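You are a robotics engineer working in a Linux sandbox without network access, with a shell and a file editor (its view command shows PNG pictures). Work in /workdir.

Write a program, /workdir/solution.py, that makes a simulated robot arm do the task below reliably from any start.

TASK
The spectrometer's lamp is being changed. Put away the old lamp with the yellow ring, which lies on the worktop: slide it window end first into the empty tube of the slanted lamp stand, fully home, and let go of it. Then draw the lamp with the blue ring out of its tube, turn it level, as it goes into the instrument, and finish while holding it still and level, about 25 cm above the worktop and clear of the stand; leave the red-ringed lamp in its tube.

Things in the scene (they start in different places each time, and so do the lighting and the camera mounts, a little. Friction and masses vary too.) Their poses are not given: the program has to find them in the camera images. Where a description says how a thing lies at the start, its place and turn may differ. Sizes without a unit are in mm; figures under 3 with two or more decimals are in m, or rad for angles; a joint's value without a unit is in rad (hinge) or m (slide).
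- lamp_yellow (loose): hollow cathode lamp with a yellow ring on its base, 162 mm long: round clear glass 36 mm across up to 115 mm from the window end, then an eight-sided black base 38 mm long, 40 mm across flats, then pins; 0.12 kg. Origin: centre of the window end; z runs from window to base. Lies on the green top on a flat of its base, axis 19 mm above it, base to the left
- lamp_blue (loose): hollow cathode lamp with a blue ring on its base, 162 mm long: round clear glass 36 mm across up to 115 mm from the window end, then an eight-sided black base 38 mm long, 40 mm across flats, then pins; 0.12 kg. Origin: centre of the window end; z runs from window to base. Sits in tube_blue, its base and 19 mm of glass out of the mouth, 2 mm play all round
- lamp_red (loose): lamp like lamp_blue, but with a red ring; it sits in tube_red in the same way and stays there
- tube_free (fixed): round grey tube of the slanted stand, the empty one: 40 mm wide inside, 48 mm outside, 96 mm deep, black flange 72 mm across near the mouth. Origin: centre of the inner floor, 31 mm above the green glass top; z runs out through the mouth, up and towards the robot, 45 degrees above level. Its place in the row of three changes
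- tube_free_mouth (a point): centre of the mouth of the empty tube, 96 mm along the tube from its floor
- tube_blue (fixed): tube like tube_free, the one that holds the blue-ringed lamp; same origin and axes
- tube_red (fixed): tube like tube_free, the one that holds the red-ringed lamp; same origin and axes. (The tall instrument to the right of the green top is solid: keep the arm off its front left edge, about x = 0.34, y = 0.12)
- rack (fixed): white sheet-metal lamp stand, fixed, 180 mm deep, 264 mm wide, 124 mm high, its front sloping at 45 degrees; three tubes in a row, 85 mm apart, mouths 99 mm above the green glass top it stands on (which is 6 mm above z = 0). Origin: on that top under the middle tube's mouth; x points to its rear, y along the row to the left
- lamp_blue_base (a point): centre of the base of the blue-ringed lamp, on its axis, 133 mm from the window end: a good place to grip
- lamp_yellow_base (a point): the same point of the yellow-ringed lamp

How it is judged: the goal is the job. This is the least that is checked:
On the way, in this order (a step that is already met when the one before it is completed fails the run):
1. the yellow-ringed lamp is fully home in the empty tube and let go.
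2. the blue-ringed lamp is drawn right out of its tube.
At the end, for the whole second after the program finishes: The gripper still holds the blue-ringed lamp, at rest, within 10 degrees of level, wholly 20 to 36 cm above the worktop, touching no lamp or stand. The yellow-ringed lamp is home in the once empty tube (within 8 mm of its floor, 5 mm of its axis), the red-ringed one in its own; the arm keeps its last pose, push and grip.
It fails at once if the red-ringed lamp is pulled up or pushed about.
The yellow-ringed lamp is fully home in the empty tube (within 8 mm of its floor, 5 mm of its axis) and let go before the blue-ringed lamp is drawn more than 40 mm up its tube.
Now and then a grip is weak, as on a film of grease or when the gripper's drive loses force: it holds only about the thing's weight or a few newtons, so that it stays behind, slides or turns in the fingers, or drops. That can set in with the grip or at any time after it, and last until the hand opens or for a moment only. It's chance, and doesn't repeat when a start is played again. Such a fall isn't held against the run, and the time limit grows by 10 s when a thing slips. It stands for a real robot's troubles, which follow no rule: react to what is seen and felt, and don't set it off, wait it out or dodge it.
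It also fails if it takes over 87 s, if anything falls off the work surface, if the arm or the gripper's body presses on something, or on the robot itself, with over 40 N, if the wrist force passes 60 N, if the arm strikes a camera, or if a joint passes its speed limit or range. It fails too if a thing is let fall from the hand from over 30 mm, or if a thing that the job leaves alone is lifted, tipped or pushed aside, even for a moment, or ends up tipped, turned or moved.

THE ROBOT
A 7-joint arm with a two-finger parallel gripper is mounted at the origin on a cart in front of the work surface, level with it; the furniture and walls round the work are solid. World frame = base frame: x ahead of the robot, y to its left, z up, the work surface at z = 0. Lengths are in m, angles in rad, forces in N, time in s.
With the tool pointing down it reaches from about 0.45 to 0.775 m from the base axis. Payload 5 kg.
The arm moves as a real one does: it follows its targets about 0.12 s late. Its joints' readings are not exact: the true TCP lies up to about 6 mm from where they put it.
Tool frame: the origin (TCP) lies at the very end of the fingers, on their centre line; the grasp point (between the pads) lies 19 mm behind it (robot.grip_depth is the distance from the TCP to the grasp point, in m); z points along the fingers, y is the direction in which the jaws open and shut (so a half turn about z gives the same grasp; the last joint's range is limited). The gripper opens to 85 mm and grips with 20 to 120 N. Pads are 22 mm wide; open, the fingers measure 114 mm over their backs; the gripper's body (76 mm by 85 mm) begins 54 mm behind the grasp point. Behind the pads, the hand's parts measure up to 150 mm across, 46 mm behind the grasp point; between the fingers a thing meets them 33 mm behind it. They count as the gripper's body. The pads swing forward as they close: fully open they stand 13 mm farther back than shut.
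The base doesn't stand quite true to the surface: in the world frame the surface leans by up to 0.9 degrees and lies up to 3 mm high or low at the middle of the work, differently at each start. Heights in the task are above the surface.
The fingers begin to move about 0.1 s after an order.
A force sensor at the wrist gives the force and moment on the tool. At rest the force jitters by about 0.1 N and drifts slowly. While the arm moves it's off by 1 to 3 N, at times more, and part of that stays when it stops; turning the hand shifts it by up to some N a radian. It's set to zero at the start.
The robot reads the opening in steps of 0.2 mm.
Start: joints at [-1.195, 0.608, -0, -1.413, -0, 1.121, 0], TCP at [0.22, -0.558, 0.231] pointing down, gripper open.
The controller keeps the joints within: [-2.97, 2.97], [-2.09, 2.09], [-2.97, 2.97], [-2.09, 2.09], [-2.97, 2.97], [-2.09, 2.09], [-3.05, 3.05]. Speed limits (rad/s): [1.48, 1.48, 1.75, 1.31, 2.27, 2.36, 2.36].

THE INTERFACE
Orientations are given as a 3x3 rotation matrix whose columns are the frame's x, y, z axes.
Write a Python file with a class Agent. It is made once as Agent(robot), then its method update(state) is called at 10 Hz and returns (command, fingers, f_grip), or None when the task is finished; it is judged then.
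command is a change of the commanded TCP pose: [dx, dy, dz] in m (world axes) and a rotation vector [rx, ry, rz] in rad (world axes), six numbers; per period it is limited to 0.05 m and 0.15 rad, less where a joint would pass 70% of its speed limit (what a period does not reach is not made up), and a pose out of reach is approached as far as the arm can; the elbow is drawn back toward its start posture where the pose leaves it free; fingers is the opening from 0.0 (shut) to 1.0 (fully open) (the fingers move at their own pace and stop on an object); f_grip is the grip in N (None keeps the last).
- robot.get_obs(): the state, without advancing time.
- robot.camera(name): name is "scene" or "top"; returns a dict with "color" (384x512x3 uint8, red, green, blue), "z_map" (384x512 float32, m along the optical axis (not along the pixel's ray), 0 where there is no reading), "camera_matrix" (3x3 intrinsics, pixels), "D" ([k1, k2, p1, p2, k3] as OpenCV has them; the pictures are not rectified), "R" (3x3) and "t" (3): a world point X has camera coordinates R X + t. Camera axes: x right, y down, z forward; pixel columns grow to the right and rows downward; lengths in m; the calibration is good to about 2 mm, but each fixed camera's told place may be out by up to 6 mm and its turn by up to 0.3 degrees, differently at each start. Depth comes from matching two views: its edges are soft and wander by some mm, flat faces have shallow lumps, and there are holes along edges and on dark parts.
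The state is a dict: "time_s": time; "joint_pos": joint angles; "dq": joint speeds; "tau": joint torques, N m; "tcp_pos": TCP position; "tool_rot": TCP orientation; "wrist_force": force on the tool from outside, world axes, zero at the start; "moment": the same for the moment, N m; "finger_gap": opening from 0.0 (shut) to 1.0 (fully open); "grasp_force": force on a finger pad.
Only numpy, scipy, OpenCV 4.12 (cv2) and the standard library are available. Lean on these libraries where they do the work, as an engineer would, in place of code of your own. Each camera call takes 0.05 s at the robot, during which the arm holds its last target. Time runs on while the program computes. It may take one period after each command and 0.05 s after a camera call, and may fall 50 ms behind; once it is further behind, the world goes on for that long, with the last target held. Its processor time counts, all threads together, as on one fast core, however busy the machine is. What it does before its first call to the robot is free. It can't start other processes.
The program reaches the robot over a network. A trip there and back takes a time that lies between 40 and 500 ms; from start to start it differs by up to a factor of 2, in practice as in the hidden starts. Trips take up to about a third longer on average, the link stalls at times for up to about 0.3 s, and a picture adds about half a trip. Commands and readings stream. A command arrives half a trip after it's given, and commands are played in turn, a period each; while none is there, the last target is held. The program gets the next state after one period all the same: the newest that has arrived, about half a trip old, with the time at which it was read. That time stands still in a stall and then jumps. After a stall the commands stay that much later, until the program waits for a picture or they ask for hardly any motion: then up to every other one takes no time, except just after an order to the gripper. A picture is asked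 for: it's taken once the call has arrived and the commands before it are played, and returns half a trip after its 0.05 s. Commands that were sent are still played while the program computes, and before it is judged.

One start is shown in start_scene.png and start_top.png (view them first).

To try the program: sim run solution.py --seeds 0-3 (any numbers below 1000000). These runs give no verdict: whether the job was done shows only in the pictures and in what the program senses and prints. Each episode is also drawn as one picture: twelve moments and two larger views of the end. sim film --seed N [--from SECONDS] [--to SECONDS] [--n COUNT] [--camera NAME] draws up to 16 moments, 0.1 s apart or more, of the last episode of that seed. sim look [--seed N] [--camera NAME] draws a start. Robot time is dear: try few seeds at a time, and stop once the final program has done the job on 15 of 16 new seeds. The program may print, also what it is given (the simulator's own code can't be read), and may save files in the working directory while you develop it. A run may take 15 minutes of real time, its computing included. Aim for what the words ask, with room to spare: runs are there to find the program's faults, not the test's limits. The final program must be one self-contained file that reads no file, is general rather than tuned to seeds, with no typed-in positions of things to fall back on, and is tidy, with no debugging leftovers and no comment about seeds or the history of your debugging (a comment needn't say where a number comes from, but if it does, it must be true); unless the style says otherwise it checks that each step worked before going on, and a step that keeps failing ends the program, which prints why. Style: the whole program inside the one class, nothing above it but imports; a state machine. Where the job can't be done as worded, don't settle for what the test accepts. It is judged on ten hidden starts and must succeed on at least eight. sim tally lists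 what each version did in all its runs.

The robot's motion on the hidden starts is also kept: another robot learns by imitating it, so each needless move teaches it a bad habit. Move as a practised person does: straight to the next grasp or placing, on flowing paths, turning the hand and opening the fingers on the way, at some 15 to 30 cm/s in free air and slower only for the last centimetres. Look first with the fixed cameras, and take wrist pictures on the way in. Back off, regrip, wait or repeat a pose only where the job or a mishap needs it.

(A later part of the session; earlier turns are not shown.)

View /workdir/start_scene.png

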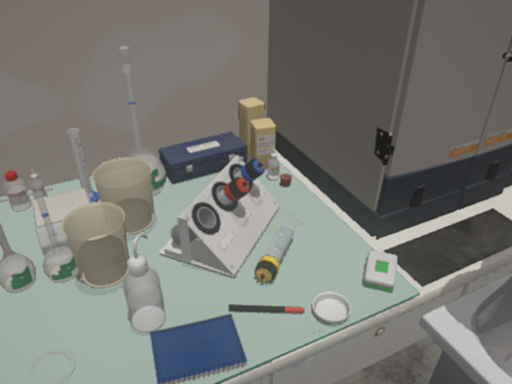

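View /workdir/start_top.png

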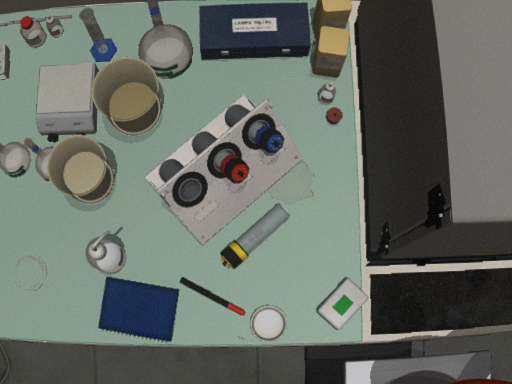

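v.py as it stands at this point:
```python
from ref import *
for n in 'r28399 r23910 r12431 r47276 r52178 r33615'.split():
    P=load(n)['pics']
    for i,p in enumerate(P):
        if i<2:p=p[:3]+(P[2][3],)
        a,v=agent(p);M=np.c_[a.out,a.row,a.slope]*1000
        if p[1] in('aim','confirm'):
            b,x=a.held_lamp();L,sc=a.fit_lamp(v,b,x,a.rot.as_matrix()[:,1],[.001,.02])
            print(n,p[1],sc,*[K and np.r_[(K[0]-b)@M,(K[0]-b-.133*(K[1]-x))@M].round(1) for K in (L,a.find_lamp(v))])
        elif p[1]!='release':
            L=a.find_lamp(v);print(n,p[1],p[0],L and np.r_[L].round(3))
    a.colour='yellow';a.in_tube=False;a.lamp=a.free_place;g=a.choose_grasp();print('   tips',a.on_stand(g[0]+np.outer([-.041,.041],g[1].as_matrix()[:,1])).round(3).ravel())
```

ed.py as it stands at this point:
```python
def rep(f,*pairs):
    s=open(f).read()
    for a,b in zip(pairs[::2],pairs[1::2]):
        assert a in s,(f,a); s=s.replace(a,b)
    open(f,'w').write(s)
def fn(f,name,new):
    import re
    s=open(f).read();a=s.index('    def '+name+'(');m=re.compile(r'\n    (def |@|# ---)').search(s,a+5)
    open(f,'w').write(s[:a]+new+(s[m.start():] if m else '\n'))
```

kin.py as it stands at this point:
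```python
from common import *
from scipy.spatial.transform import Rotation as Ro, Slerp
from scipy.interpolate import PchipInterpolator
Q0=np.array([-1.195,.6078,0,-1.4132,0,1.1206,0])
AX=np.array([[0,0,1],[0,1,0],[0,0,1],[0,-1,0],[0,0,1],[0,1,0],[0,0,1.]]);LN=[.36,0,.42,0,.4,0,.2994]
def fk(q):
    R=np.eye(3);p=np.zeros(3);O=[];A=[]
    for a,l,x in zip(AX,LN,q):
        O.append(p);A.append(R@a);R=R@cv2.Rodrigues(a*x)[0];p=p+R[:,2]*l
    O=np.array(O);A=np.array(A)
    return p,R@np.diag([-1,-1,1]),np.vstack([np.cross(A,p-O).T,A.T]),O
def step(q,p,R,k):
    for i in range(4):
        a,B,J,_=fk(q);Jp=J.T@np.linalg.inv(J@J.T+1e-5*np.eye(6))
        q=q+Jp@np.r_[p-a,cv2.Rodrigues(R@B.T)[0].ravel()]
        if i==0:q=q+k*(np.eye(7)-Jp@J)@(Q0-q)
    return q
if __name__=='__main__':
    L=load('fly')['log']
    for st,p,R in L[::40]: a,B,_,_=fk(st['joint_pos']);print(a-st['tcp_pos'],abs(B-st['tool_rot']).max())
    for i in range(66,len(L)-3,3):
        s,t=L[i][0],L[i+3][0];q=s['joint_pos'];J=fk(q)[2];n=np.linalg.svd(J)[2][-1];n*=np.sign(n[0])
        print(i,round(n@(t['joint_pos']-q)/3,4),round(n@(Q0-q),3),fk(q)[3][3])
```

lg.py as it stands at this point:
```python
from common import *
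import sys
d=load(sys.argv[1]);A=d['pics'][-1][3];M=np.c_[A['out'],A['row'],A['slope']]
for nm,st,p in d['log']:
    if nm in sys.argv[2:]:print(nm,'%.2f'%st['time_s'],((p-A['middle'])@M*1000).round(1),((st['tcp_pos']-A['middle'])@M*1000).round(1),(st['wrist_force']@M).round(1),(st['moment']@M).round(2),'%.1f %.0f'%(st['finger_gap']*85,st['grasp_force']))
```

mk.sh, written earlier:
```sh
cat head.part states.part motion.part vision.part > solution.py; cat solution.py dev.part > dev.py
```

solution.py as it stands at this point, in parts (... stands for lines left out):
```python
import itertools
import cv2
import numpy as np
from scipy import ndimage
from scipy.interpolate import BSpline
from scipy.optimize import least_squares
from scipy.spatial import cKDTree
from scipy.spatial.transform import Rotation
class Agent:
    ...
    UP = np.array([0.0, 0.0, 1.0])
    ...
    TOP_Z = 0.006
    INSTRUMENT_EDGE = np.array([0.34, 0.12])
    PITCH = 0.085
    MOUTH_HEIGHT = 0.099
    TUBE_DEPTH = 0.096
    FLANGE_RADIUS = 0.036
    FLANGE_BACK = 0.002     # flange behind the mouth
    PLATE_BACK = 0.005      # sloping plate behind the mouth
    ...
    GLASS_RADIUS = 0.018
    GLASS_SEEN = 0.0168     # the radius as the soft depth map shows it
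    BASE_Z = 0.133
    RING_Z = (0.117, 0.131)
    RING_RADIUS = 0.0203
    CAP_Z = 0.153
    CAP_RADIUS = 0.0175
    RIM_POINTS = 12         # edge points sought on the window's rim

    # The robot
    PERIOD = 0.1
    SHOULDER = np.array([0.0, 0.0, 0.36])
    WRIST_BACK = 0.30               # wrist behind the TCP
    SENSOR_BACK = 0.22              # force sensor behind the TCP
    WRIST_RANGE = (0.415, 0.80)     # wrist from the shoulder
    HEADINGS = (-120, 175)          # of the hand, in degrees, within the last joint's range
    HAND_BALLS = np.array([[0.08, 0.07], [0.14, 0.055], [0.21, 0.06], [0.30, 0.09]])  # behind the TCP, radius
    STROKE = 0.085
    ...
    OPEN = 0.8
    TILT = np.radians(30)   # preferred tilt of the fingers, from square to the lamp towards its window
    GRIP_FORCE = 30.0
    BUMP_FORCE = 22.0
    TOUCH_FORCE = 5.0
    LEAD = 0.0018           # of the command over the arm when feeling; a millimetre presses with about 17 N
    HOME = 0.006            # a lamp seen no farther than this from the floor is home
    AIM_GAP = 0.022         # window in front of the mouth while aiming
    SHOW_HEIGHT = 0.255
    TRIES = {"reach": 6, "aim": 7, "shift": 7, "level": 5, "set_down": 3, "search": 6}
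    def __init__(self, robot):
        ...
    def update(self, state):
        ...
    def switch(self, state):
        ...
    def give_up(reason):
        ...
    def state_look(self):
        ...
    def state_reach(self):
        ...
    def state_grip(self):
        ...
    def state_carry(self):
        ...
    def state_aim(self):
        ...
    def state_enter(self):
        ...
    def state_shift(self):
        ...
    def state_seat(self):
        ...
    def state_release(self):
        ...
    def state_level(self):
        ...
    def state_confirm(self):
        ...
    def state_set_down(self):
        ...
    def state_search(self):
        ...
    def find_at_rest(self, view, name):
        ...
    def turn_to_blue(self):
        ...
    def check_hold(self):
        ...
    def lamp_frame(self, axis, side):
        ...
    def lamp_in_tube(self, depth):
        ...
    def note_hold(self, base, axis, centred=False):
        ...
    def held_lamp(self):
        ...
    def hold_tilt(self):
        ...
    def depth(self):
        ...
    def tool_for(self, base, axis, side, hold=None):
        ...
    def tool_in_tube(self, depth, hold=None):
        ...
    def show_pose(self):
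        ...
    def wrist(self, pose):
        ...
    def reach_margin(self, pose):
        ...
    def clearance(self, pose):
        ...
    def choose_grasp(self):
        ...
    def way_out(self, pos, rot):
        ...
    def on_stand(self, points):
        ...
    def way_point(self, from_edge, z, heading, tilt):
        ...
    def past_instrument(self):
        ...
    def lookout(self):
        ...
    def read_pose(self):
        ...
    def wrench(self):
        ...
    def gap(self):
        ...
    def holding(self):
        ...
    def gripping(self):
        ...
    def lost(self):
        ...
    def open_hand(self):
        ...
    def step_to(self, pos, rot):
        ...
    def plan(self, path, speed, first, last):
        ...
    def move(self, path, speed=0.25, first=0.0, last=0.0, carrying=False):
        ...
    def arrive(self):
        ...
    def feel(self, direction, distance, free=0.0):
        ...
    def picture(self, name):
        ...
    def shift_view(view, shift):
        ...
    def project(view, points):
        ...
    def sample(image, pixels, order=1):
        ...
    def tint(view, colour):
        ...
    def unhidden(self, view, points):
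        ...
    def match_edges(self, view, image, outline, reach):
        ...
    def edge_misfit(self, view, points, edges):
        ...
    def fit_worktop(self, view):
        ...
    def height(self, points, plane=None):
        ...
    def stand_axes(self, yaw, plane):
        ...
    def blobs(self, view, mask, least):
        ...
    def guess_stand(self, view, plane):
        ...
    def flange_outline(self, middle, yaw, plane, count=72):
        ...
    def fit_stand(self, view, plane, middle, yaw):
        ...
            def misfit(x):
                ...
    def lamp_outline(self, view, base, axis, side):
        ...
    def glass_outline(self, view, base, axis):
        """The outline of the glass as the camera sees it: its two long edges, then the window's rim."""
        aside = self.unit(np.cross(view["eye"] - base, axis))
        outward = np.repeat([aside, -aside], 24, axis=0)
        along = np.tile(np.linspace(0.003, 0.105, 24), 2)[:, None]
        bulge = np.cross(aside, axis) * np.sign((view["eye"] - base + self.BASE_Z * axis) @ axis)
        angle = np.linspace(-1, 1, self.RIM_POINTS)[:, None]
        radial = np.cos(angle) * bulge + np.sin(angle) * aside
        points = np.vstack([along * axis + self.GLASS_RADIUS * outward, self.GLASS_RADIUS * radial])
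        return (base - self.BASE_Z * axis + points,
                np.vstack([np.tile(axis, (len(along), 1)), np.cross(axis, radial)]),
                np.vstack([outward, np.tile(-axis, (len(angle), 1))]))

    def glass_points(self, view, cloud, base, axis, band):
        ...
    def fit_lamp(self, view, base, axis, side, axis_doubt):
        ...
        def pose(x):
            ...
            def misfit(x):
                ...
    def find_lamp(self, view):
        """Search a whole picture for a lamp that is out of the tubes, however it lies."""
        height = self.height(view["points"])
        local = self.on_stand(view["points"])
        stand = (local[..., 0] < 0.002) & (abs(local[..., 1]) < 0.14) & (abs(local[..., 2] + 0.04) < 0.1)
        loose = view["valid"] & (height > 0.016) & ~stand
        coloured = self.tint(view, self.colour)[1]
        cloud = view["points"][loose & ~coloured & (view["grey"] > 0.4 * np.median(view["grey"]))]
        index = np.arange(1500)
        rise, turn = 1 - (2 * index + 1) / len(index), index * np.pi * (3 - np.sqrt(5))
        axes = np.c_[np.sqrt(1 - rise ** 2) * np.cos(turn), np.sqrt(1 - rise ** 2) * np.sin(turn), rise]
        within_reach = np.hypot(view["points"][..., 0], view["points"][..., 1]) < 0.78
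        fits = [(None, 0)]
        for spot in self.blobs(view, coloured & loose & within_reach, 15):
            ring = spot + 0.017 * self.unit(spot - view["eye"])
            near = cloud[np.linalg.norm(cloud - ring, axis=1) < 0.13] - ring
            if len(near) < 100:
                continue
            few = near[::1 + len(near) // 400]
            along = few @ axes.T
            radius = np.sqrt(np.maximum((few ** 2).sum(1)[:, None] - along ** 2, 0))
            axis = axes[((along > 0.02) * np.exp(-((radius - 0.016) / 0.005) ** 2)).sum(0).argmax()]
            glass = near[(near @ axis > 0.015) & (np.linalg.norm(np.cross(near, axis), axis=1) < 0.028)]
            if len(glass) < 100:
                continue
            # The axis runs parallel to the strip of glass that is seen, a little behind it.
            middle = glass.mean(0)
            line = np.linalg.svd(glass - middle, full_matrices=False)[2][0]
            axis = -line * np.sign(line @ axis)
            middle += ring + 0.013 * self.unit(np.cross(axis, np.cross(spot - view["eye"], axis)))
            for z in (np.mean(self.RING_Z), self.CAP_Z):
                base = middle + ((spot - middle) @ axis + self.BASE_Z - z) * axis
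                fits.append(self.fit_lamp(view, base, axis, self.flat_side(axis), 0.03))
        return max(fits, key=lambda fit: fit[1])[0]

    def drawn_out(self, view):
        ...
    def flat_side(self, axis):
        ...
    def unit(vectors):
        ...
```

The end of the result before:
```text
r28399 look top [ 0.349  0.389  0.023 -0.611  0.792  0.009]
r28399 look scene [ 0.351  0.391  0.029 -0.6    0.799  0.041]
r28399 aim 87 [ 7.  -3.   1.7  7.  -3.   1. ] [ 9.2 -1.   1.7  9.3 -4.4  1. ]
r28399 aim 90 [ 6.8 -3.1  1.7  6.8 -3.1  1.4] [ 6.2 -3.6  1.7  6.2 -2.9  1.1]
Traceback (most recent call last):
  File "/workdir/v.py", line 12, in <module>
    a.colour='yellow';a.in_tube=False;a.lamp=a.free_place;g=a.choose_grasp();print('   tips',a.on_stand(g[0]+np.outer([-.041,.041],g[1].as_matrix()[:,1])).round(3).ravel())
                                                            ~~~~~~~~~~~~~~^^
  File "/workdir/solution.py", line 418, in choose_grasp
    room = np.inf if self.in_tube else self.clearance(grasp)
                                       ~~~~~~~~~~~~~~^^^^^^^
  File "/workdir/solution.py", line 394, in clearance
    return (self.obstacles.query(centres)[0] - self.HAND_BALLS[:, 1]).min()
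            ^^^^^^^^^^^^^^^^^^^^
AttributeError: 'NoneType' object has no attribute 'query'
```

```bash
cd /workdir; sed -i "s/^    a.colour='yellow';a.in_tube.*/    b,x=a.free_place;print('   tips',a.on_stand(b-[0,0,.012]-.012*x+np.outer([-.041,.041],a.flat_side(x))).round(3).ravel())/" v.py; python3 v.py
```

```text
r28399 look top [ 0.349  0.389  0.023 -0.611  0.792  0.009]
r28399 look scene [ 0.351  0.391  0.029 -0.6    0.799  0.041]
r28399 aim 87 [ 7.  -3.   1.7  7.  -3.   1. ] [ 9.2 -1.   1.7  9.3 -4.4  1. ]
r28399 aim 90 [ 6.8 -3.1  1.7  6.8 -3.1  1.4] [ 6.2 -3.6  1.7  6.2 -2.9  1.1]
   tips [ 0.014  0.095 -0.148  0.072  0.086 -0.206]
r23910 look top [ 0.349  0.247  0.022 -0.894  0.447  0.024]
r23910 look scene [ 0.35   0.249  0.028 -0.899  0.435  0.046]
r23910 aim 98 [-4.8 -0.2  6.7 -4.8 -0.2  6.4] [-6.7 -2.3  6.2 -6.6  1.2  6.7]
r23910 aim 98 [-4.7 -0.1  6.7 -4.7 -0.1  6.5] [-6.6 -2.2  6.2 -6.6  1.2  6.8]
r23910 confirm 57 [-1.7 -1.2 -2.8 -3.  -1.3 -4.2] [-1.5 -0.9 -2.9 -3.  -1.5 -4.3]
   tips [ 0.05   0.01  -0.185  0.104 -0.019 -0.24 ]
r12431 look top [ 0.365  0.298  0.024 -0.768  0.641  0.015]
r12431 look scene [ 0.37   0.298  0.022 -0.786  0.618 -0.011]
r12431 aim 97 [ 3.5  0.6  0.9  3.5  0.7 -1.7] [ 1.9 -0.9  0.7  2.   1.7 -1.6]
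r12431 confirm 98 [-0.2 -0.3 -1.6 -2.3 -0.3 -3.8] [ 0.  -0.1 -1.6 -2.1 -0.5 -3.9]
   tips [ 0.019  0.08  -0.151  0.076  0.058 -0.206]
r47276 look top [ 0.393  0.284  0.021 -0.21   0.978  0.001]
r47276 look scene [ 0.393  0.286  0.027 -0.217  0.975  0.043]
r47276 aim 86 [ 7.6 -1.8 -0.5  7.6 -1.8 -2.3] [ 6.3 -3.3 -0.7  6.3 -0.7 -2. ]
r47276 confirm 91 [-0.6 -1.3 -1.3 -1.8 -1.3 -2.6] [-1.8 -2.9 -0.9 -2.6 -0.2 -1.8]
   tips [ 0.015 -0.056 -0.147  0.068 -0.02  -0.198]
r52178 look top [ 0.369  0.385  0.028 -0.591  0.806  0.012]
r52178 look scene [ 0.371  0.382  0.027 -0.576  0.817  0.007]
r52178 aim 85 [ 2.3  1.6 -3.1  2.4  1.7 -5. ] [-1.7 -1.4 -3.4 -1.5  4.  -4.8]
r52178 confirm 85 [ 2.  -1.  -2.3  0.3 -1.1 -4. ] [ 4.3  1.2 -2.6  1.1 -2.5 -5.9]
   tips [ 0.018  0.085 -0.147  0.075  0.079 -0.205]
r33615 look top [ 0.439  0.234  0.023 -0.844  0.532  0.069]
r33615 look scene [ 0.442  0.235  0.025 -0.85   0.526  0.037]
r33615 aim 91 [-1.1 -2.  -0.5 -1.  -2.   4.9] [-3.5 -4.2 -0.7 -3.3 -0.5  5.3]
r33615 confirm 81 [-0.4 -1.8 -2.8 -2.2 -1.8 -4.7] [-1.4 -2.9 -2.5 -2.7 -1.  -3.8]
r33615 search scene None
r33615 search top [ 0.418  0.224  0.025 -0.883  0.464  0.071]
r33615 search scene [ 0.419  0.22   0.025 -0.894  0.447  0.038]
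r33615 confirm 85 [-1.4 -3.6 -2.  -2.8 -3.5 -3.4] [-2.9 -5.1 -1.6 -3.3 -2.5 -2.1]
   tips [ 0.037 -0.144 -0.166  0.091 -0.175 -0.218]
```

```bash
cd /workdir; python3 - <<'E'
from ed import *
rep('vision.part','''        return max(fits, key=lambda fit: fit[1])[0]
''','''        lamp = max(fits, key=lambda fit: fit[1])[0]
        return lamp and self.rest_on_top(*lamp)

    def rest_on_top(self, base, axis):
        """A lamp that lies on the worktop has a known height and pitch, better than the depth map gives them."""
        if self.height(base) > 0.028 or abs(axis[2]) > 0.15:
            return base, axis
        level = self.unit(axis[:2])
        return (base + (self.LYING_HEIGHT - self.height(base)) * self.UP,
                self.unit(np.r_[level, level @ self.worktop[:2] + self.LYING_PITCH]))
''')
rep('head.part','    RIM_POINTS','    LYING_HEIGHT = 0.020    # of the base\'s centre\n    LYING_PITCH = 0.017     # the glass is thinner than the base\n    RIM_POINTS')
E
sh mk.sh; OMP_NUM_THREADS=1 python3 off.py s{0..7} | awk 'NR%2'; sim run dev.py --seeds 6-11
```

```text
s0 17.0 [-0.52  0.39  0.03  0.67  0.  ] [-0.43  0.6   0.12  0.69  0.3 ] [-0.39  0.46  0.16  1.13  0.3 ] [-0.59  0.44  0.12  0.72  0.3 ]
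s1 17.0 [-0.58  0.4   0.03  0.51  0.  ] [-0.5   0.21  0.06  0.7   0.1 ] [-0.55  0.03  0.09  1.22  0.1 ] [-0.3   0.51  0.06  0.79  0.3 ]
s2 16.7 [-0.52  0.4   0.03  0.66  0.  ] [-0.48  0.67  0.11  0.58  0.3 ] [-0.36  0.55  0.1   1.06  0.3 ] [-0.32  0.57  0.07  0.77  0.3 ]
s3 17.3 [-0.52  0.4   0.03  0.64  0.  ] [-0.32  0.28  0.06  0.79  0.1 ] [-0.74  0.1   0.11  1.19  0.1 ] [-0.41  0.53  0.07  0.65  0.3 ]
s4 17.6 [-0.53  0.39  0.03  0.67  0.  ] [-0.41  0.53  0.17  0.75  0.3 ] [-0.43  0.38  0.09  1.19  0.3 ] [-0.34  0.43  0.07  0.89  0.3 ]
s5 16.6 [-0.52  0.4   0.03  0.63  0.  ] [-0.48  0.58  0.05  0.6   0.3 ] [-0.43  0.39  0.2   1.19  0.3 ] [-0.68  0.37  0.19  0.82  0.3 ]
s6 17.2 [-0.52  0.39  0.03  0.67  0.  ] [-0.42  0.65  0.09  0.62  0.3 ] [-0.35  0.55  0.07  1.06  0.3 ] [-0.33  0.56  0.04  0.75  0.3 ]
s7 17.0 [-0.52  0.39  0.03  0.67  0.  ] [-0.44  0.67  0.03  0.62  0.3 ] [-0.37  0.55  0.07  1.08  0.3 ] [-0.39  0.55  0.06  0.69  0.3 ]
seed 6: ran (27.9 s, 0.41 s of it while the program computed)
  peaks (forces smoothed over 0.04 s; joint_speed as a share of its limit): {'wrist_N': 36.85, 'joint_speed': 0.45}
  printed:
    r75511
     >1.2 reach [-1.19  0.61  0.   -1.41  0.    1.12  0.  ] gap 0.0850 f 0 
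     >7.7 grip [-1.4  -1.22  2.13 -1.74  0.65  0.94  1.65] gap 0.0680 f 0 
     >8.4 carry [-1.4  -1.22  2.14 -1.74  0.65  0.93  1.65] gap 0.0393 f 33 tilt 30.0
     >11.5 aim [-1.88 -0.73  2.18 -1.57  0.52  1.39 -0.33] gap 0.0393 f 32 tilt 30.0
      hold [ 3.6 -4.  -1.4] [-0.   0.   0.7]
     >12.6 enter [-1.91 -0.9   2.09 -1.46  0.67  1.48 -0.51] gap 0.0393 f 32 tilt 30.7
     >14.3 seat [-1.9  -1.    2.02 -1.41  0.78  1.51 -0.54] gap 0.0393 f 32 tilt 30.7
     >18.4 release [-2.01 -1.21  2.03 -1.18  0.93  1.55 -0.5 ] gap 0.0393 f 33 tilt 30.7
      drawn 0.0004999999999999909 depth 0.0975 off 0.004
     >19.1 reach [-2.01 -1.21  2.03 -1.18  0.93  1.55 -0.51] gap 0.0657 f 0 tilt 30.7
     >22.2 grip [-2.13 -1.22  2.02 -1.16  0.9   1.55 -0.62] gap 0.0680 f 0 tilt 30.7
     >23.0 level [-2.13 -1.22  2.01 -1.16  0.9   1.55 -0.62] gap 0.0393 f 34 tilt 30.0
     >25.4 confirm [-1.76 -0.82  1.85 -1.71  1.07  1.05 -0.83] gap 0.0393 f 33 tilt 30.0
      hold [-2.7 -0.2 -2.2] [0.2 0.  0.2]
    Done: the yellow lamp is home and the blue lamp is held level.
     >26.3 None [-1.71 -0.75  1.9  -1.8   1.24  0.82 -0.95] gap 0.0393 f 33 tilt 30.2
seed 7: ran (26.38 s, 0.41 s of it while the program computed)
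  peaks (forces smoothed over 0.04 s; joint_speed as a share of its limit): {'wrist_N': 21.0, 'joint_speed': 0.47}
  printed:
    r11353
     >1.2 reach [-1.19  0.61  0.   -1.41 -0.    1.12  0.  ] gap 0.0850 f 0 
     >7.7 grip [-1.4  -1.22  2.15 -1.71  0.63  0.91  1.63] gap 0.0680 f 0 
     >8.4 carry [-1.4  -1.23  2.15 -1.71  0.63  0.91  1.62] gap 0.0393 f 33 tilt 30.0
     >11.4 aim [-2.04 -0.74  2.19 -1.56  0.51  1.35 -0.42] gap 0.0393 f 30 tilt 30.0
      hold [ 3.9 -1.4 -3.9] [-0.1  0.   4. ]
     >12.6 enter [-2.08 -0.92  2.1  -1.42  0.66  1.46 -0.62] gap 0.0393 f 30 tilt 34.0
     >14.3 seat [-2.06 -0.99  2.02 -1.41  0.79  1.43 -0.67] gap 0.0393 f 30 tilt 34.0
     >17.6 release [-2.15 -1.2   2.03 -1.18  0.93  1.47 -0.61] gap 0.0393 f 31 tilt 34.0
      drawn -0.0005000000000000083 depth 0.0968 off 0.0014
     >18.1 reach [-2.15 -1.2   2.03 -1.18  0.94  1.47 -0.62] gap 0.0535 f 0 tilt 34.0
     >20.8 grip [-2.04 -1.22  2.03 -1.15  0.93  1.55 -0.48] gap 0.0680 f 0 tilt 34.0
     >21.5 level [-2.04 -1.22  2.02 -1.14  0.94  1.55 -0.48] gap 0.0393 f 33 tilt 30.0
     >23.7 confirm [-1.67 -0.83  1.83 -1.73  1.01  1.08 -0.72] gap 0.0393 f 33 tilt 30.0
      hold [-0.4 -1.3 -1.8] [0.2 0.  0.2]
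    Done: the yellow lamp is home and the blue lamp is held level.
     >24.9 None [-1.62 -0.72  1.87 -1.88  1.21  0.77 -0.91] gap 0.0393 f 33 tilt 30.2
seed 8: ran (28.4 s, 0.33 s of it while the program computed)
  peaks (forces smoothed over 0.04 s; joint_speed as a share of its limit): {'wrist_N': 26.95, 'joint_speed': 0.45}
  printed:
    r46790
     >1.5 reach [-1.2   0.61 -0.   -1.41 -0.    1.12  0.  ] gap 0.0850 f 0 
     >8.1 grip [-1.37 -1.11  2.21 -1.98  0.63  0.59  1.33] gap 0.0680 f 0 
     >8.8 carry [-1.37 -1.11  2.21 -1.98  0.63  0.58  1.32] gap 0.0393 f 33 tilt 30.0
     >11.7 aim [-1.85 -0.68  2.21 -1.61  0.46  1.31 -0.26] gap 0.0393 f 32 tilt 30.0
      hold [ 7.5 -4.8 -2.1] [-0.  0.  1.]
     >13.2 enter [-1.91 -0.93  2.09 -1.4   0.67  1.5  -0.55] gap 0.0393 f 32 tilt 31.0
     >15.3 seat [-1.9  -1.04  2.01 -1.34  0.8   1.53 -0.58] gap 0.0393 f 32 tilt 31.0
     >18.4 release [-2.01 -1.24  2.03 -1.1   0.93  1.56 -0.52] gap 0.0393 f 33 tilt 31.0
      drawn 0.0004999999999999909 depth 0.0952 off 0.0048
     >19.0 reach [-2.01 -1.24  2.02 -1.1   0.94  1.56 -0.52] gap 0.0535 f 0 tilt 31.0
     >22.1 grip [-2.14 -1.25  2.01 -1.07  0.91  1.58 -0.63] gap 0.0680 f 0 tilt 31.0
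     >22.9 level [-2.14 -1.26  2.   -1.06  0.92  1.58 -0.63] gap 0.0391 f 34 tilt 30.0
     >25.3 confirm [-1.89 -0.92  1.87 -1.53  1.01  1.25 -0.84] gap 0.0391 f 38 tilt 30.0
      hold [-4.6 -1.3  3.1] [ 0.5 -0.   0.5]
    Done: the yellow lamp is home and the blue lamp is held level.
     >26.8 None [-1.85 -0.83  1.95 -1.66  1.28  0.9  -1.03] gap 0.0391 f 38 tilt 30.8
seed 9: ran (26.82 s, 0.47 s of it while the program computed)
  peaks (forces smoothed over 0.04 s; joint_speed as a share of its limit): {'wrist_N': 30.86, 'joint_speed': 0.47}
  printed:
    r50659
     >1.2 reach [-1.19  0.61 -0.   -1.41 -0.    1.12 -0.  ] gap 0.0850 f 0 
     >7.8 grip [-1.67 -1.29  2.12 -1.53  0.64  1.    1.61] gap 0.0680 f 0 
     >8.4 carry [-1.66 -1.3   2.12 -1.53  0.64  1.    1.61] gap 0.0393 f 34 tilt 30.0
     >11.6 aim [-1.86 -0.88  2.21 -1.32  0.63  1.52 -0.16] gap 0.0389 f 38 tilt 30.0
      hold [ 1.9 -3.5 -1.8] [-0.  -0.   0.6]
     >12.6 enter [-1.88 -1.    2.13 -1.21  0.75  1.6  -0.27] gap 0.0389 f 38 tilt 30.6
     >14.3 seat [-1.88 -1.1   2.04 -1.15  0.87  1.63 -0.3 ] gap 0.0389 f 38 tilt 30.6
     >17.5 release [-2.02 -1.32  2.01 -0.86  1.03  1.68 -0.23] gap 0.0389 f 40 tilt 30.6
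      drawn 0.0004999999999999909 depth 0.096 off 0.0035
     >18.0 reach [-2.02 -1.32  2.   -0.87  1.04  1.68 -0.23] gap 0.0545 f 0 tilt 30.6
     >21.3 grip [-2.22 -1.31  1.99 -0.91  0.98  1.66 -0.48] gap 0.0680 f 0 tilt 30.6
     >22.0 level [-2.22 -1.31  1.98 -0.91  0.99  1.66 -0.48] gap 0.0391 f 34 tilt 30.0
     >24.3 confirm [-1.93 -0.95  1.87 -1.49  1.13  1.15 -0.77] gap 0.0391 f 33 tilt 30.0
      hold [-3.2 -0.4 -1.8] [0.2 0.  0.2]
    Done: the yellow lamp is home and the blue lamp is held level.
     >25.2 None [-1.92 -0.9   1.93 -1.57  1.29  0.92 -0.89] gap 0.0391 f 33 tilt 30.3
seed 10: ran (37.48 s, 0.96 s of it while the program computed)
  peaks (forces smoothed over 0.04 s; joint_speed as a share of its limit): {'wrist_N': 29.65, 'joint_speed': 0.45}
  printed:
    r59644
     >1.4 reach [-1.19  0.61  0.   -1.41 -0.    1.12 -0.  ] gap 0.0850 f 0 
     >8.2 grip [-1.42 -1.09  2.24 -1.96  0.58  0.56  1.33] gap 0.0680 f 0 
     >8.9 carry [-1.42 -1.09  2.24 -1.96  0.58  0.56  1.33] gap 0.0393 f 34 tilt 30.0
    The yellow lamp slipped out of the fingers.
     >9.7 search [-1.4  -1.03  2.19 -1.97  0.54  0.61  1.31] gap 0.0320 f 0 tilt 30.0
      drawn None depth -0.0554 off 0.0
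     >10.7 reach [-1.39 -0.76  2.09 -1.95  0.38  0.77  1.08] gap 0.0638 f 0 tilt 30.0
     >15.2 grip [-1.41 -1.09  2.23 -1.97  0.6   0.55  1.29] gap 0.0680 f 0 tilt 30.0
     >16.0 carry [-1.41 -1.09  2.23 -1.97  0.6   0.55  1.29] gap 0.0393 f 33 tilt 30.0
     >18.8 aim [-1.82 -0.75  2.25 -1.48  0.55  1.4  -0.11] gap 0.0393 f 33 tilt 30.0
      hold [-0.9 -2.  -0.2] [-0.  0. -0.]
     >20.0 enter [-1.86 -0.96  2.13 -1.3   0.74  1.56 -0.3 ] gap 0.0393 f 33 tilt 30.0
     >22.0 seat [-1.86 -1.06  2.04 -1.24  0.85  1.6  -0.34] gap 0.0393 f 33 tilt 30.0
     >25.6 release [-1.99 -1.28  2.02 -0.98  1.    1.65 -0.28] gap 0.0393 f 34 tilt 30.0
      drawn 0.0009999999999999905 depth 0.0961 off 0.002
     >26.3 reach [-1.99 -1.28  2.01 -0.98  1.01  1.65 -0.29] gap 0.0487 f 0 tilt 30.0
     >29.4 grip [-2.08 -1.27  2.01 -1.02  0.97  1.62 -0.43] gap 0.0680 f 0 tilt 30.0
     >30.3 level [-2.08 -1.27  2.   -1.02  0.98  1.62 -0.43] gap 0.0393 f 33 tilt 30.0
     >32.5 confirm [-1.7  -0.89  1.81 -1.66  1.01  1.19 -0.67] gap 0.0393 f 32 tilt 30.0
      hold [-0.8  0.9 -4.2] [2.9 0.  3.2]
     >33.9 level [-1.6  -0.74  1.85 -1.87  1.23  0.78 -0.88] gap 0.0393 f 32 tilt 34.3
     >34.4 confirm [-1.6  -0.74  1.85 -1.87  1.23  0.78 -0.88] gap 0.0393 f 32 tilt 34.3
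      hold [-0.4 -0.7 -0.3] [ 0.2 -0.   0.2]
    Done: the yellow lamp is home and the blue lamp is held level.
     >35.8 None [-1.63 -0.73  1.9  -1.87  1.31  0.7  -0.95] gap 0.0393 f 32 tilt 34.6
seed 11: ran (28.37 s, 0.44 s of it while the program computed)
  peaks (forces smoothed over 0.04 s; joint_speed as a share of its limit): {'wrist_N': 22.29, 'joint_speed': 0.5}
  printed:
    r24147
     >1.6 reach [-1.2   0.61  0.   -1.41 -0.    1.12 -0.  ] gap 0.0850 f 0 
     >8.3 grip [-1.44 -1.28  2.11 -1.62  0.66  0.99  1.65] gap 0.0680 f 0 
     >9.1 carry [-1.45 -1.28  2.12 -1.63  0.65  0.98  1.65] gap 0.0396 f 33 tilt 30.0
     >12.2 aim [-1.98 -0.74  2.17 -1.56  0.51  1.35 -0.29] gap 0.0396 f 32 tilt 30.0
      hold [ 7.8  2.4 -6.7] [-0.  -0.   1.2]
     >13.5 enter [-2.06 -0.93  2.1  -1.4   0.67  1.49 -0.55] gap 0.0396 f 32 tilt 31.2
     >15.6 seat [-2.06 -1.04  2.01 -1.33  0.79  1.52 -0.59] gap 0.0396 f 31 tilt 31.2
     >18.2 release [-2.17 -1.24  2.03 -1.09  0.92  1.55 -0.52] gap 0.0394 f 31 tilt 31.2
      drawn -0.0015000000000000074 depth 0.0936 off -0.0024
     >19.0 reach [-2.17 -1.24  2.02 -1.09  0.93  1.56 -0.53] gap 0.0550 f 0 tilt 31.2
     >22.6 grip [-1.95 -1.25  2.04 -1.06  0.98  1.6  -0.28] gap 0.0680 f 0 tilt 31.2
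     >23.3 level [-1.95 -1.25  2.03 -1.06  0.99  1.61 -0.28] gap 0.0394 f 32 tilt 30.0
     >25.5 confirm [-1.44 -0.87  1.77 -1.75  0.97  1.13 -0.46] gap 0.0394 f 31 tilt 30.0
      hold [ 4.3 -2.3  0.2] [ 0.8 -0.   0.8]
    Done: the yellow lamp is home and the blue lamp is held level.
     >26.8 None [-1.25 -0.75  1.73 -1.99  1.13  0.7  -0.61] gap 0.0394 f 31 tilt 31.2
seed 6 drawn, picture: /workdir/pics/film_22_6.png
seed 7 drawn, picture: /workdir/pics/film_22_7.png
seed 8 drawn, picture: /workdir/pics/film_22_8.png
seed 9 drawn, picture: /workdir/pics/film_22_9.png
seed 10 drawn, picture: /workdir/pics/film_22_10.png
seed 11 drawn, picture: /workdir/pics/film_22_11.png
6 run
```

View /workdir/pics/film_22_8.png

```bash
cd /workdir; cat > pk.py <<'E'
from kin import *
import sys,itertools
def box(p): return np.linalg.norm(np.maximum([.333-p[0],p[1]-.122,p[2]-.635],0))
for n in sys.argv[1:]:
    L=load(n)['log'];o=[]
    for nm,g in itertools.groupby(L,lambda l:l[0]):
        g=list(g);F=np.array([l[1]['wrist_force'] for l in g]);c=1
        for l in g:
            O=fk(l[1]['joint_pos'])[3]
            if l[1]['time_s']>5:c=min(c,*[box(O[3]+(O[5]-O[3])*u) for u in np.linspace(0,1,9)])
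        o.append('%s %.0f'%(str(nm)[:4],np.linalg.norm(F,axis=1).max())+('(f%.0f)'%min(l[1]['grasp_force'] for l in g) if nm in('carry','level') else '')+('[%.3f]'%c if c<.14 else ''))
    print(n,*o)
E
python3 pk.py r75511 r11353 r46790 r50659 r59644 r24147; python3 lg.py r75511 seat release | tail -32;  python3 lg.py r11353 carry | head -16
```

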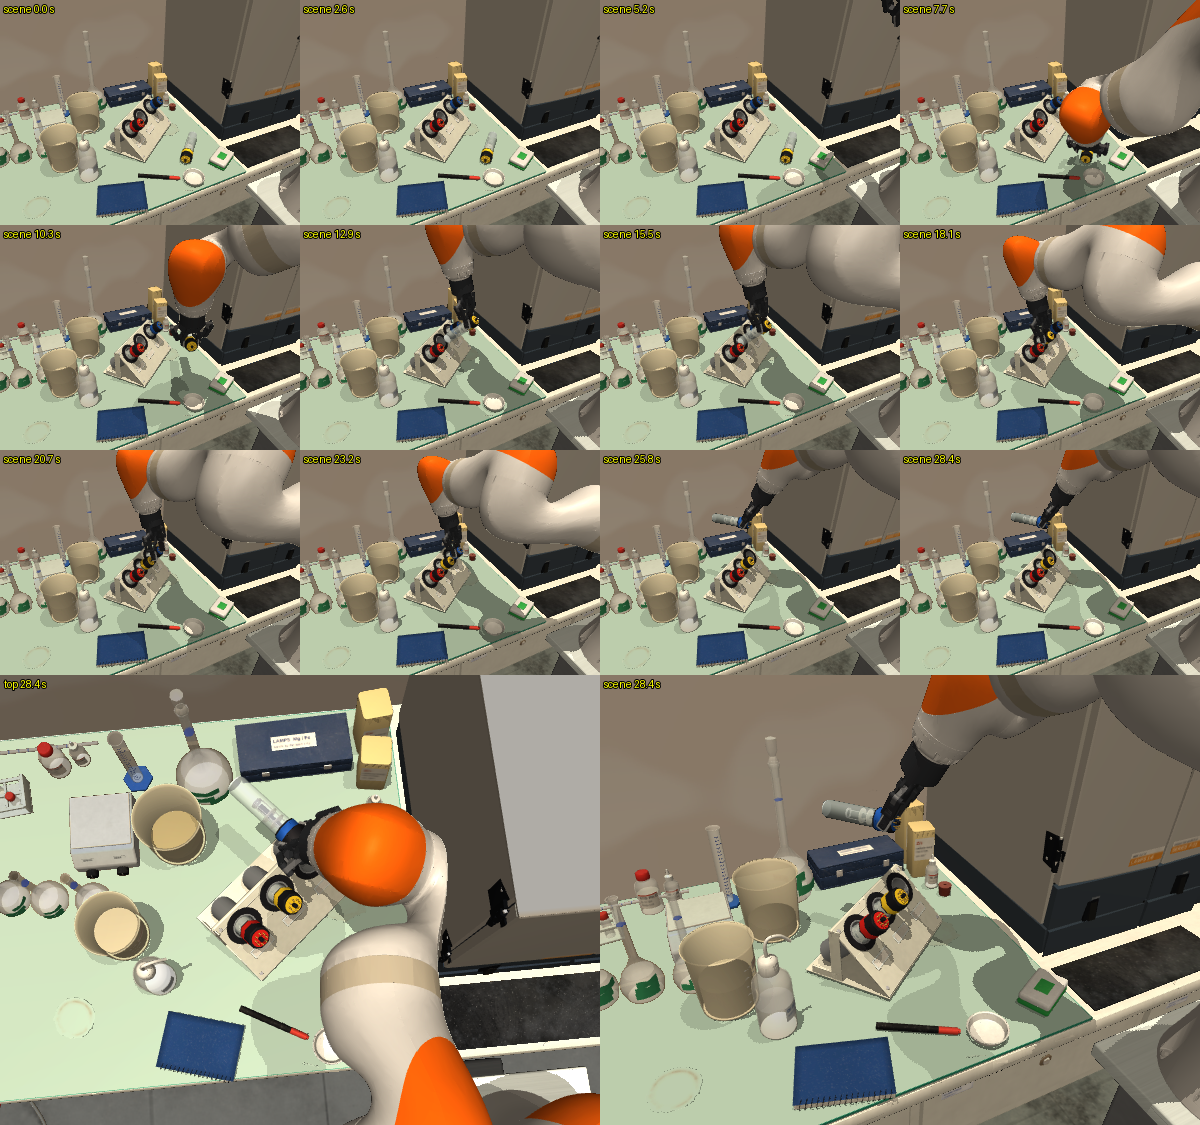

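```text
r75511 look 0 reac 3 grip 1 carr 5(f32) aim 5 ente 6 seat 13 rele 41 reac 6 grip 5 leve 6(f33) conf 5 None 4
r11353 look 0 reac 2 grip 1 carr 5(f30)[0.136] aim 3[0.136] ente 3 seat 9 rele 22 reac 5 grip 3 leve 5(f33) conf 4 None 4
r46790 look 0 reac 5 grip 1 carr 9(f32) aim 8 ente 7 seat 7 rele 21 reac 7 grip 7 leve 9(f8) conf 6 None 5
r50659 look 0 reac 2 grip 1 carr 4(f8) aim 4 ente 4 seat 9 rele 31 reac 5 grip 3 leve 4(f33) conf 3 None 3
r59644 look 0 reac 4 grip 1 carr 11(f2) sear 4 reac 4 grip 1 carr 4(f33) aim 3 ente 3 seat 8 rele 29 reac 4 grip 2 leve 4(f30) conf 3 leve 3(f32) conf 3 None 3
r24147 look 0 reac 5 grip 2 carr 5(f32) aim 4 ente 4 seat 4 rele 13 reac 4 grip 3 leve 12(f31) conf 1 None 1
seat 15.94 [28.3  4.  -8.6] [52.5  4.  -8.6] [ 3.3  0.8 -4.4] [-0.11 -0.18 -0.12] 39.3 32
seat 16.02 [27.6  4.  -8.6] [46.7  4.  -8.6] [ 3.2  0.6 -3.9] [-0.12 -0.18 -0.12] 39.3 32
seat 16.14 [27.6  4.  -8.6] [38.9  4.  -8.7] [ 2.6  0.7 -4.1] [-0.11 -0.2  -0.11] 39.3 32
seat 16.23 [27.6  4.  -8.6] [34.7  4.  -8.7] [ 2.6  0.4 -3.9] [-0.12 -0.21 -0.12] 39.3 32
seat 16.32 [27.6  4.  -8.6] [32.3  4.  -8.7] [ 2.6  0.5 -4.3] [-0.11 -0.19 -0.11] 39.3 32
seat 16.42 [27.6  4.  -8.6] [30.6  4.  -8.7] [ 2.6  0.5 -4. ] [-0.11 -0.18 -0.11] 39.3 32
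seat 16.52 [27.1  4.  -8.6] [28.9  4.  -8.7] [ 2.8  0.5 -3.8] [-0.11 -0.19 -0.11] 39.3 32
seat 16.64 [26.1  4.  -8.6] [27.9  4.  -8.7] [ 2.7  0.4 -4. ] [-0.11 -0.19 -0.11] 39.3 32
seat 16.73 [25.9  4.  -8.6] [27.7  4.1 -8.7] [ 2.7  0.6 -4. ] [-0.11 -0.19 -0.1 ] 39.3 32
seat 16.84 [25.8  4.  -8.6] [27.6  4.  -8.7] [ 2.8  0.4 -3.9] [-0.1  -0.18 -0.11] 39.3 32
seat 16.94 [25.8  4.  -8.6] [27.6  4.  -8.7] [ 2.7  0.5 -4.1] [-0.11 -0.18 -0.11] 39.3 32
seat 17.01 [25.8  4.  -8.6] [27.6  4.  -8.7] [ 3.   0.3 -4.1] [-0.11 -0.17 -0.1 ] 39.3 32
seat 17.05 [25.7  4.  -8.6] [27.5  4.  -8.7] [ 3.   0.5 -4. ] [-0.11 -0.18 -0.11] 39.3 32
seat 17.23 [24.7  4.  -8.6] [26.5  4.  -8.6] [ 2.9  0.7 -4.2] [-0.11 -0.19 -0.1 ] 39.3 32
seat 17.34 [24.1  4.  -8.6] [25.9  4.  -8.7] [ 2.8  0.7 -4.1] [-0.11 -0.19 -0.11] 39.3 32
seat 17.44 [24.   4.  -8.6] [25.8  4.1 -8.7] [ 2.6  0.7 -4. ] [-0.12 -0.19 -0.11] 39.3 32
seat 17.53 [24.   4.  -8.6] [25.8  4.  -8.7] [ 2.6  0.7 -3.9] [-0.11 -0.18 -0.11] 39.3 32
seat 17.62 [24.   4.  -8.6] [25.8  4.  -8.7] [ 2.7  0.8 -4.1] [-0.12 -0.19 -0.1 ] 39.3 32
seat 17.74 [23.8  4.  -8.6] [25.6  4.  -8.7] [ 3.2  0.5 -4.1] [-0.11 -0.18 -0.1 ] 39.3 32
seat 17.83 [23.1  4.  -8.6] [24.9  4.  -8.7] [ 2.7  0.6 -4.1] [-0.11 -0.19 -0.11] 39.3 32
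seat 17.93 [22.5  4.  -8.6] [24.3  4.  -8.7] [ 2.8  0.5 -4.1] [-0.11 -0.19 -0.11] 39.3 32
seat 18.02 [22.3  4.  -8.6] [24.1  4.  -8.7] [ 4.9  0.5 -4. ] [-0.09  0.19 -0.12] 39.3 32
seat 18.12 [22.3  4.  -8.6] [24.1  4.  -8.7] [ 6.4  0.6 -3.9] [-0.11  0.43 -0.07] 39.3 32
seat 18.24 [22.3  4.  -8.6] [24.1  4.1 -8.8] [ 7.9  0.9 -3.9] [-0.14  0.67 -0.03] 39.3 32
seat 18.33 [24.4  4.  -8.6] [24.   4.  -8.8] [12.3  0.3 -3.7] [-0.07  1.39 -0.06] 39.3 33
release 18.43 [24.4  4.  -8.6] [23.9  4.  -8.8] [22.3 -0.4 -2.8] [ 0.11  3.07 -0.2 ] 39.3 33
release 18.52 [24.4  4.  -8.6] [23.8  4.  -8.9] [33.3 -0.8 -1.8] [ 0.19  4.88 -0.24] 39.3 34
release 18.62 [24.4  4.  -8.6] [23.8  3.9 -9. ] [38.8 -0.9 -1.4] [ 0.2   5.74 -0.23] 39.3 34
release 18.72 [24.4  4.  -8.6] [23.8  4.  -9. ] [40.5 -1.1 -1.3] [ 0.21  6.02 -0.22] 39.3 34
release 18.82 [24.4  4.  -8.6] [23.8  4.  -9. ] [37.1 -0.5 -1.4] [ 0.12  5.46 -0.11] 39.3 34
release 18.93 [24.4  4.  -8.6] [24.1  4.  -8.7] [ 6.6  0.9 -4.1] [-0.16  0.44 -0.01] 39.3 32
release 18.98 [24.4  4.  -8.6] [24.2  4.  -8.6] [ 4.   0.7 -2.7] [-0.11 -0.16 -0.11] 42.8 0
carry 8.42 [  64.1   92.  -185.5] [  61.8   91.9 -187.9] [3.4 1.  3. ] [-0.07  0.09  0.01] 39.3 33
carry 8.53 [  69.8   91.9 -179.6] [  61.8   92.  -187.9] [3.6 1.  3.1] [-0.05  0.09 -0.02] 39.3 33
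carry 8.62 [  78.9   91.4 -170.2] [  61.8   92.  -187.9] [1.6 0.7 1.5] [-0.21  0.01  0.19] 39.3 31
carry 8.74 [  91.3   90.  -157.3] [  61.7   92.  -187.9] [1.5 0.6 1.4] [-0.2   0.02  0.16] 39.3 31
carry 8.84 [ 107.    86.7 -141. ] [  62.2   92.  -187.5] [-1.1  0.8 -1.2] [-0.46 -0.03  0.48] 39.3 31
carry 8.93 [ 123.5   81.  -123.6] [  64.2   92.  -185.7] [-1.4  0.9 -1.8] [-0.47 -0.02  0.48] 39.3 31
carry 9.02 [ 138.5   73.2 -107.6] [  68.6   91.9 -181. ] [-2.5  1.5 -2.1] [-0.64 -0.05  0.66] 39.3 30
carry 9.10 [149.8  65.3 -95.4] [  75.1   91.6 -174.3] [-2.7  0.9 -2.4] [-0.54 -0.04  0.55] 39.3 30
carry 9.21 [158.7  57.3 -85.7] [  86.9   90.5 -161.8] [-2.8  1.2 -2.5] [-0.55 -0.03  0.54] 39.3 30
carry 9.32 [166.   49.3 -77.7] [ 103.6   87.3 -144.1] [-2.   1.3 -1.2] [-0.53 -0.02  0.52] 39.3 30
carry 9.43 [172.2  41.3 -70.8] [ 119.5   82.2 -127.3] [-0.8  1.9 -1.4] [-0.5  -0.02  0.51] 39.3 30
carry 9.47 [177.4  33.3 -64.9] [ 125.9   79.5 -120.4] [-1.   1.5 -1.8] [-0.48 -0.01  0.49] 39.3 30
carry 9.59 [181.8  25.3 -59.7] [ 142.9   70.  -102.5] [-0.4  2.2 -0.6] [-0.43  0.    0.44] 39.3 30
carry 9.73 [185.7  17.3 -55.2] [156.9  58.7 -87.4] [-0.7  1.1 -1.4] [-0.4   0.02  0.41] 39.3 30
carry 9.84 [189.1   9.2 -51.2] [165.2  49.9 -78.4] [-0.7  1.6 -0.7] [-0.37  0.02  0.39] 39.3 30
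carry 9.94 [192.    1.2 -47.6] [171.4  42.  -71.5] [-0.3  1.  -1. ] [-0.35  0.03  0.38] 39.3 30
```

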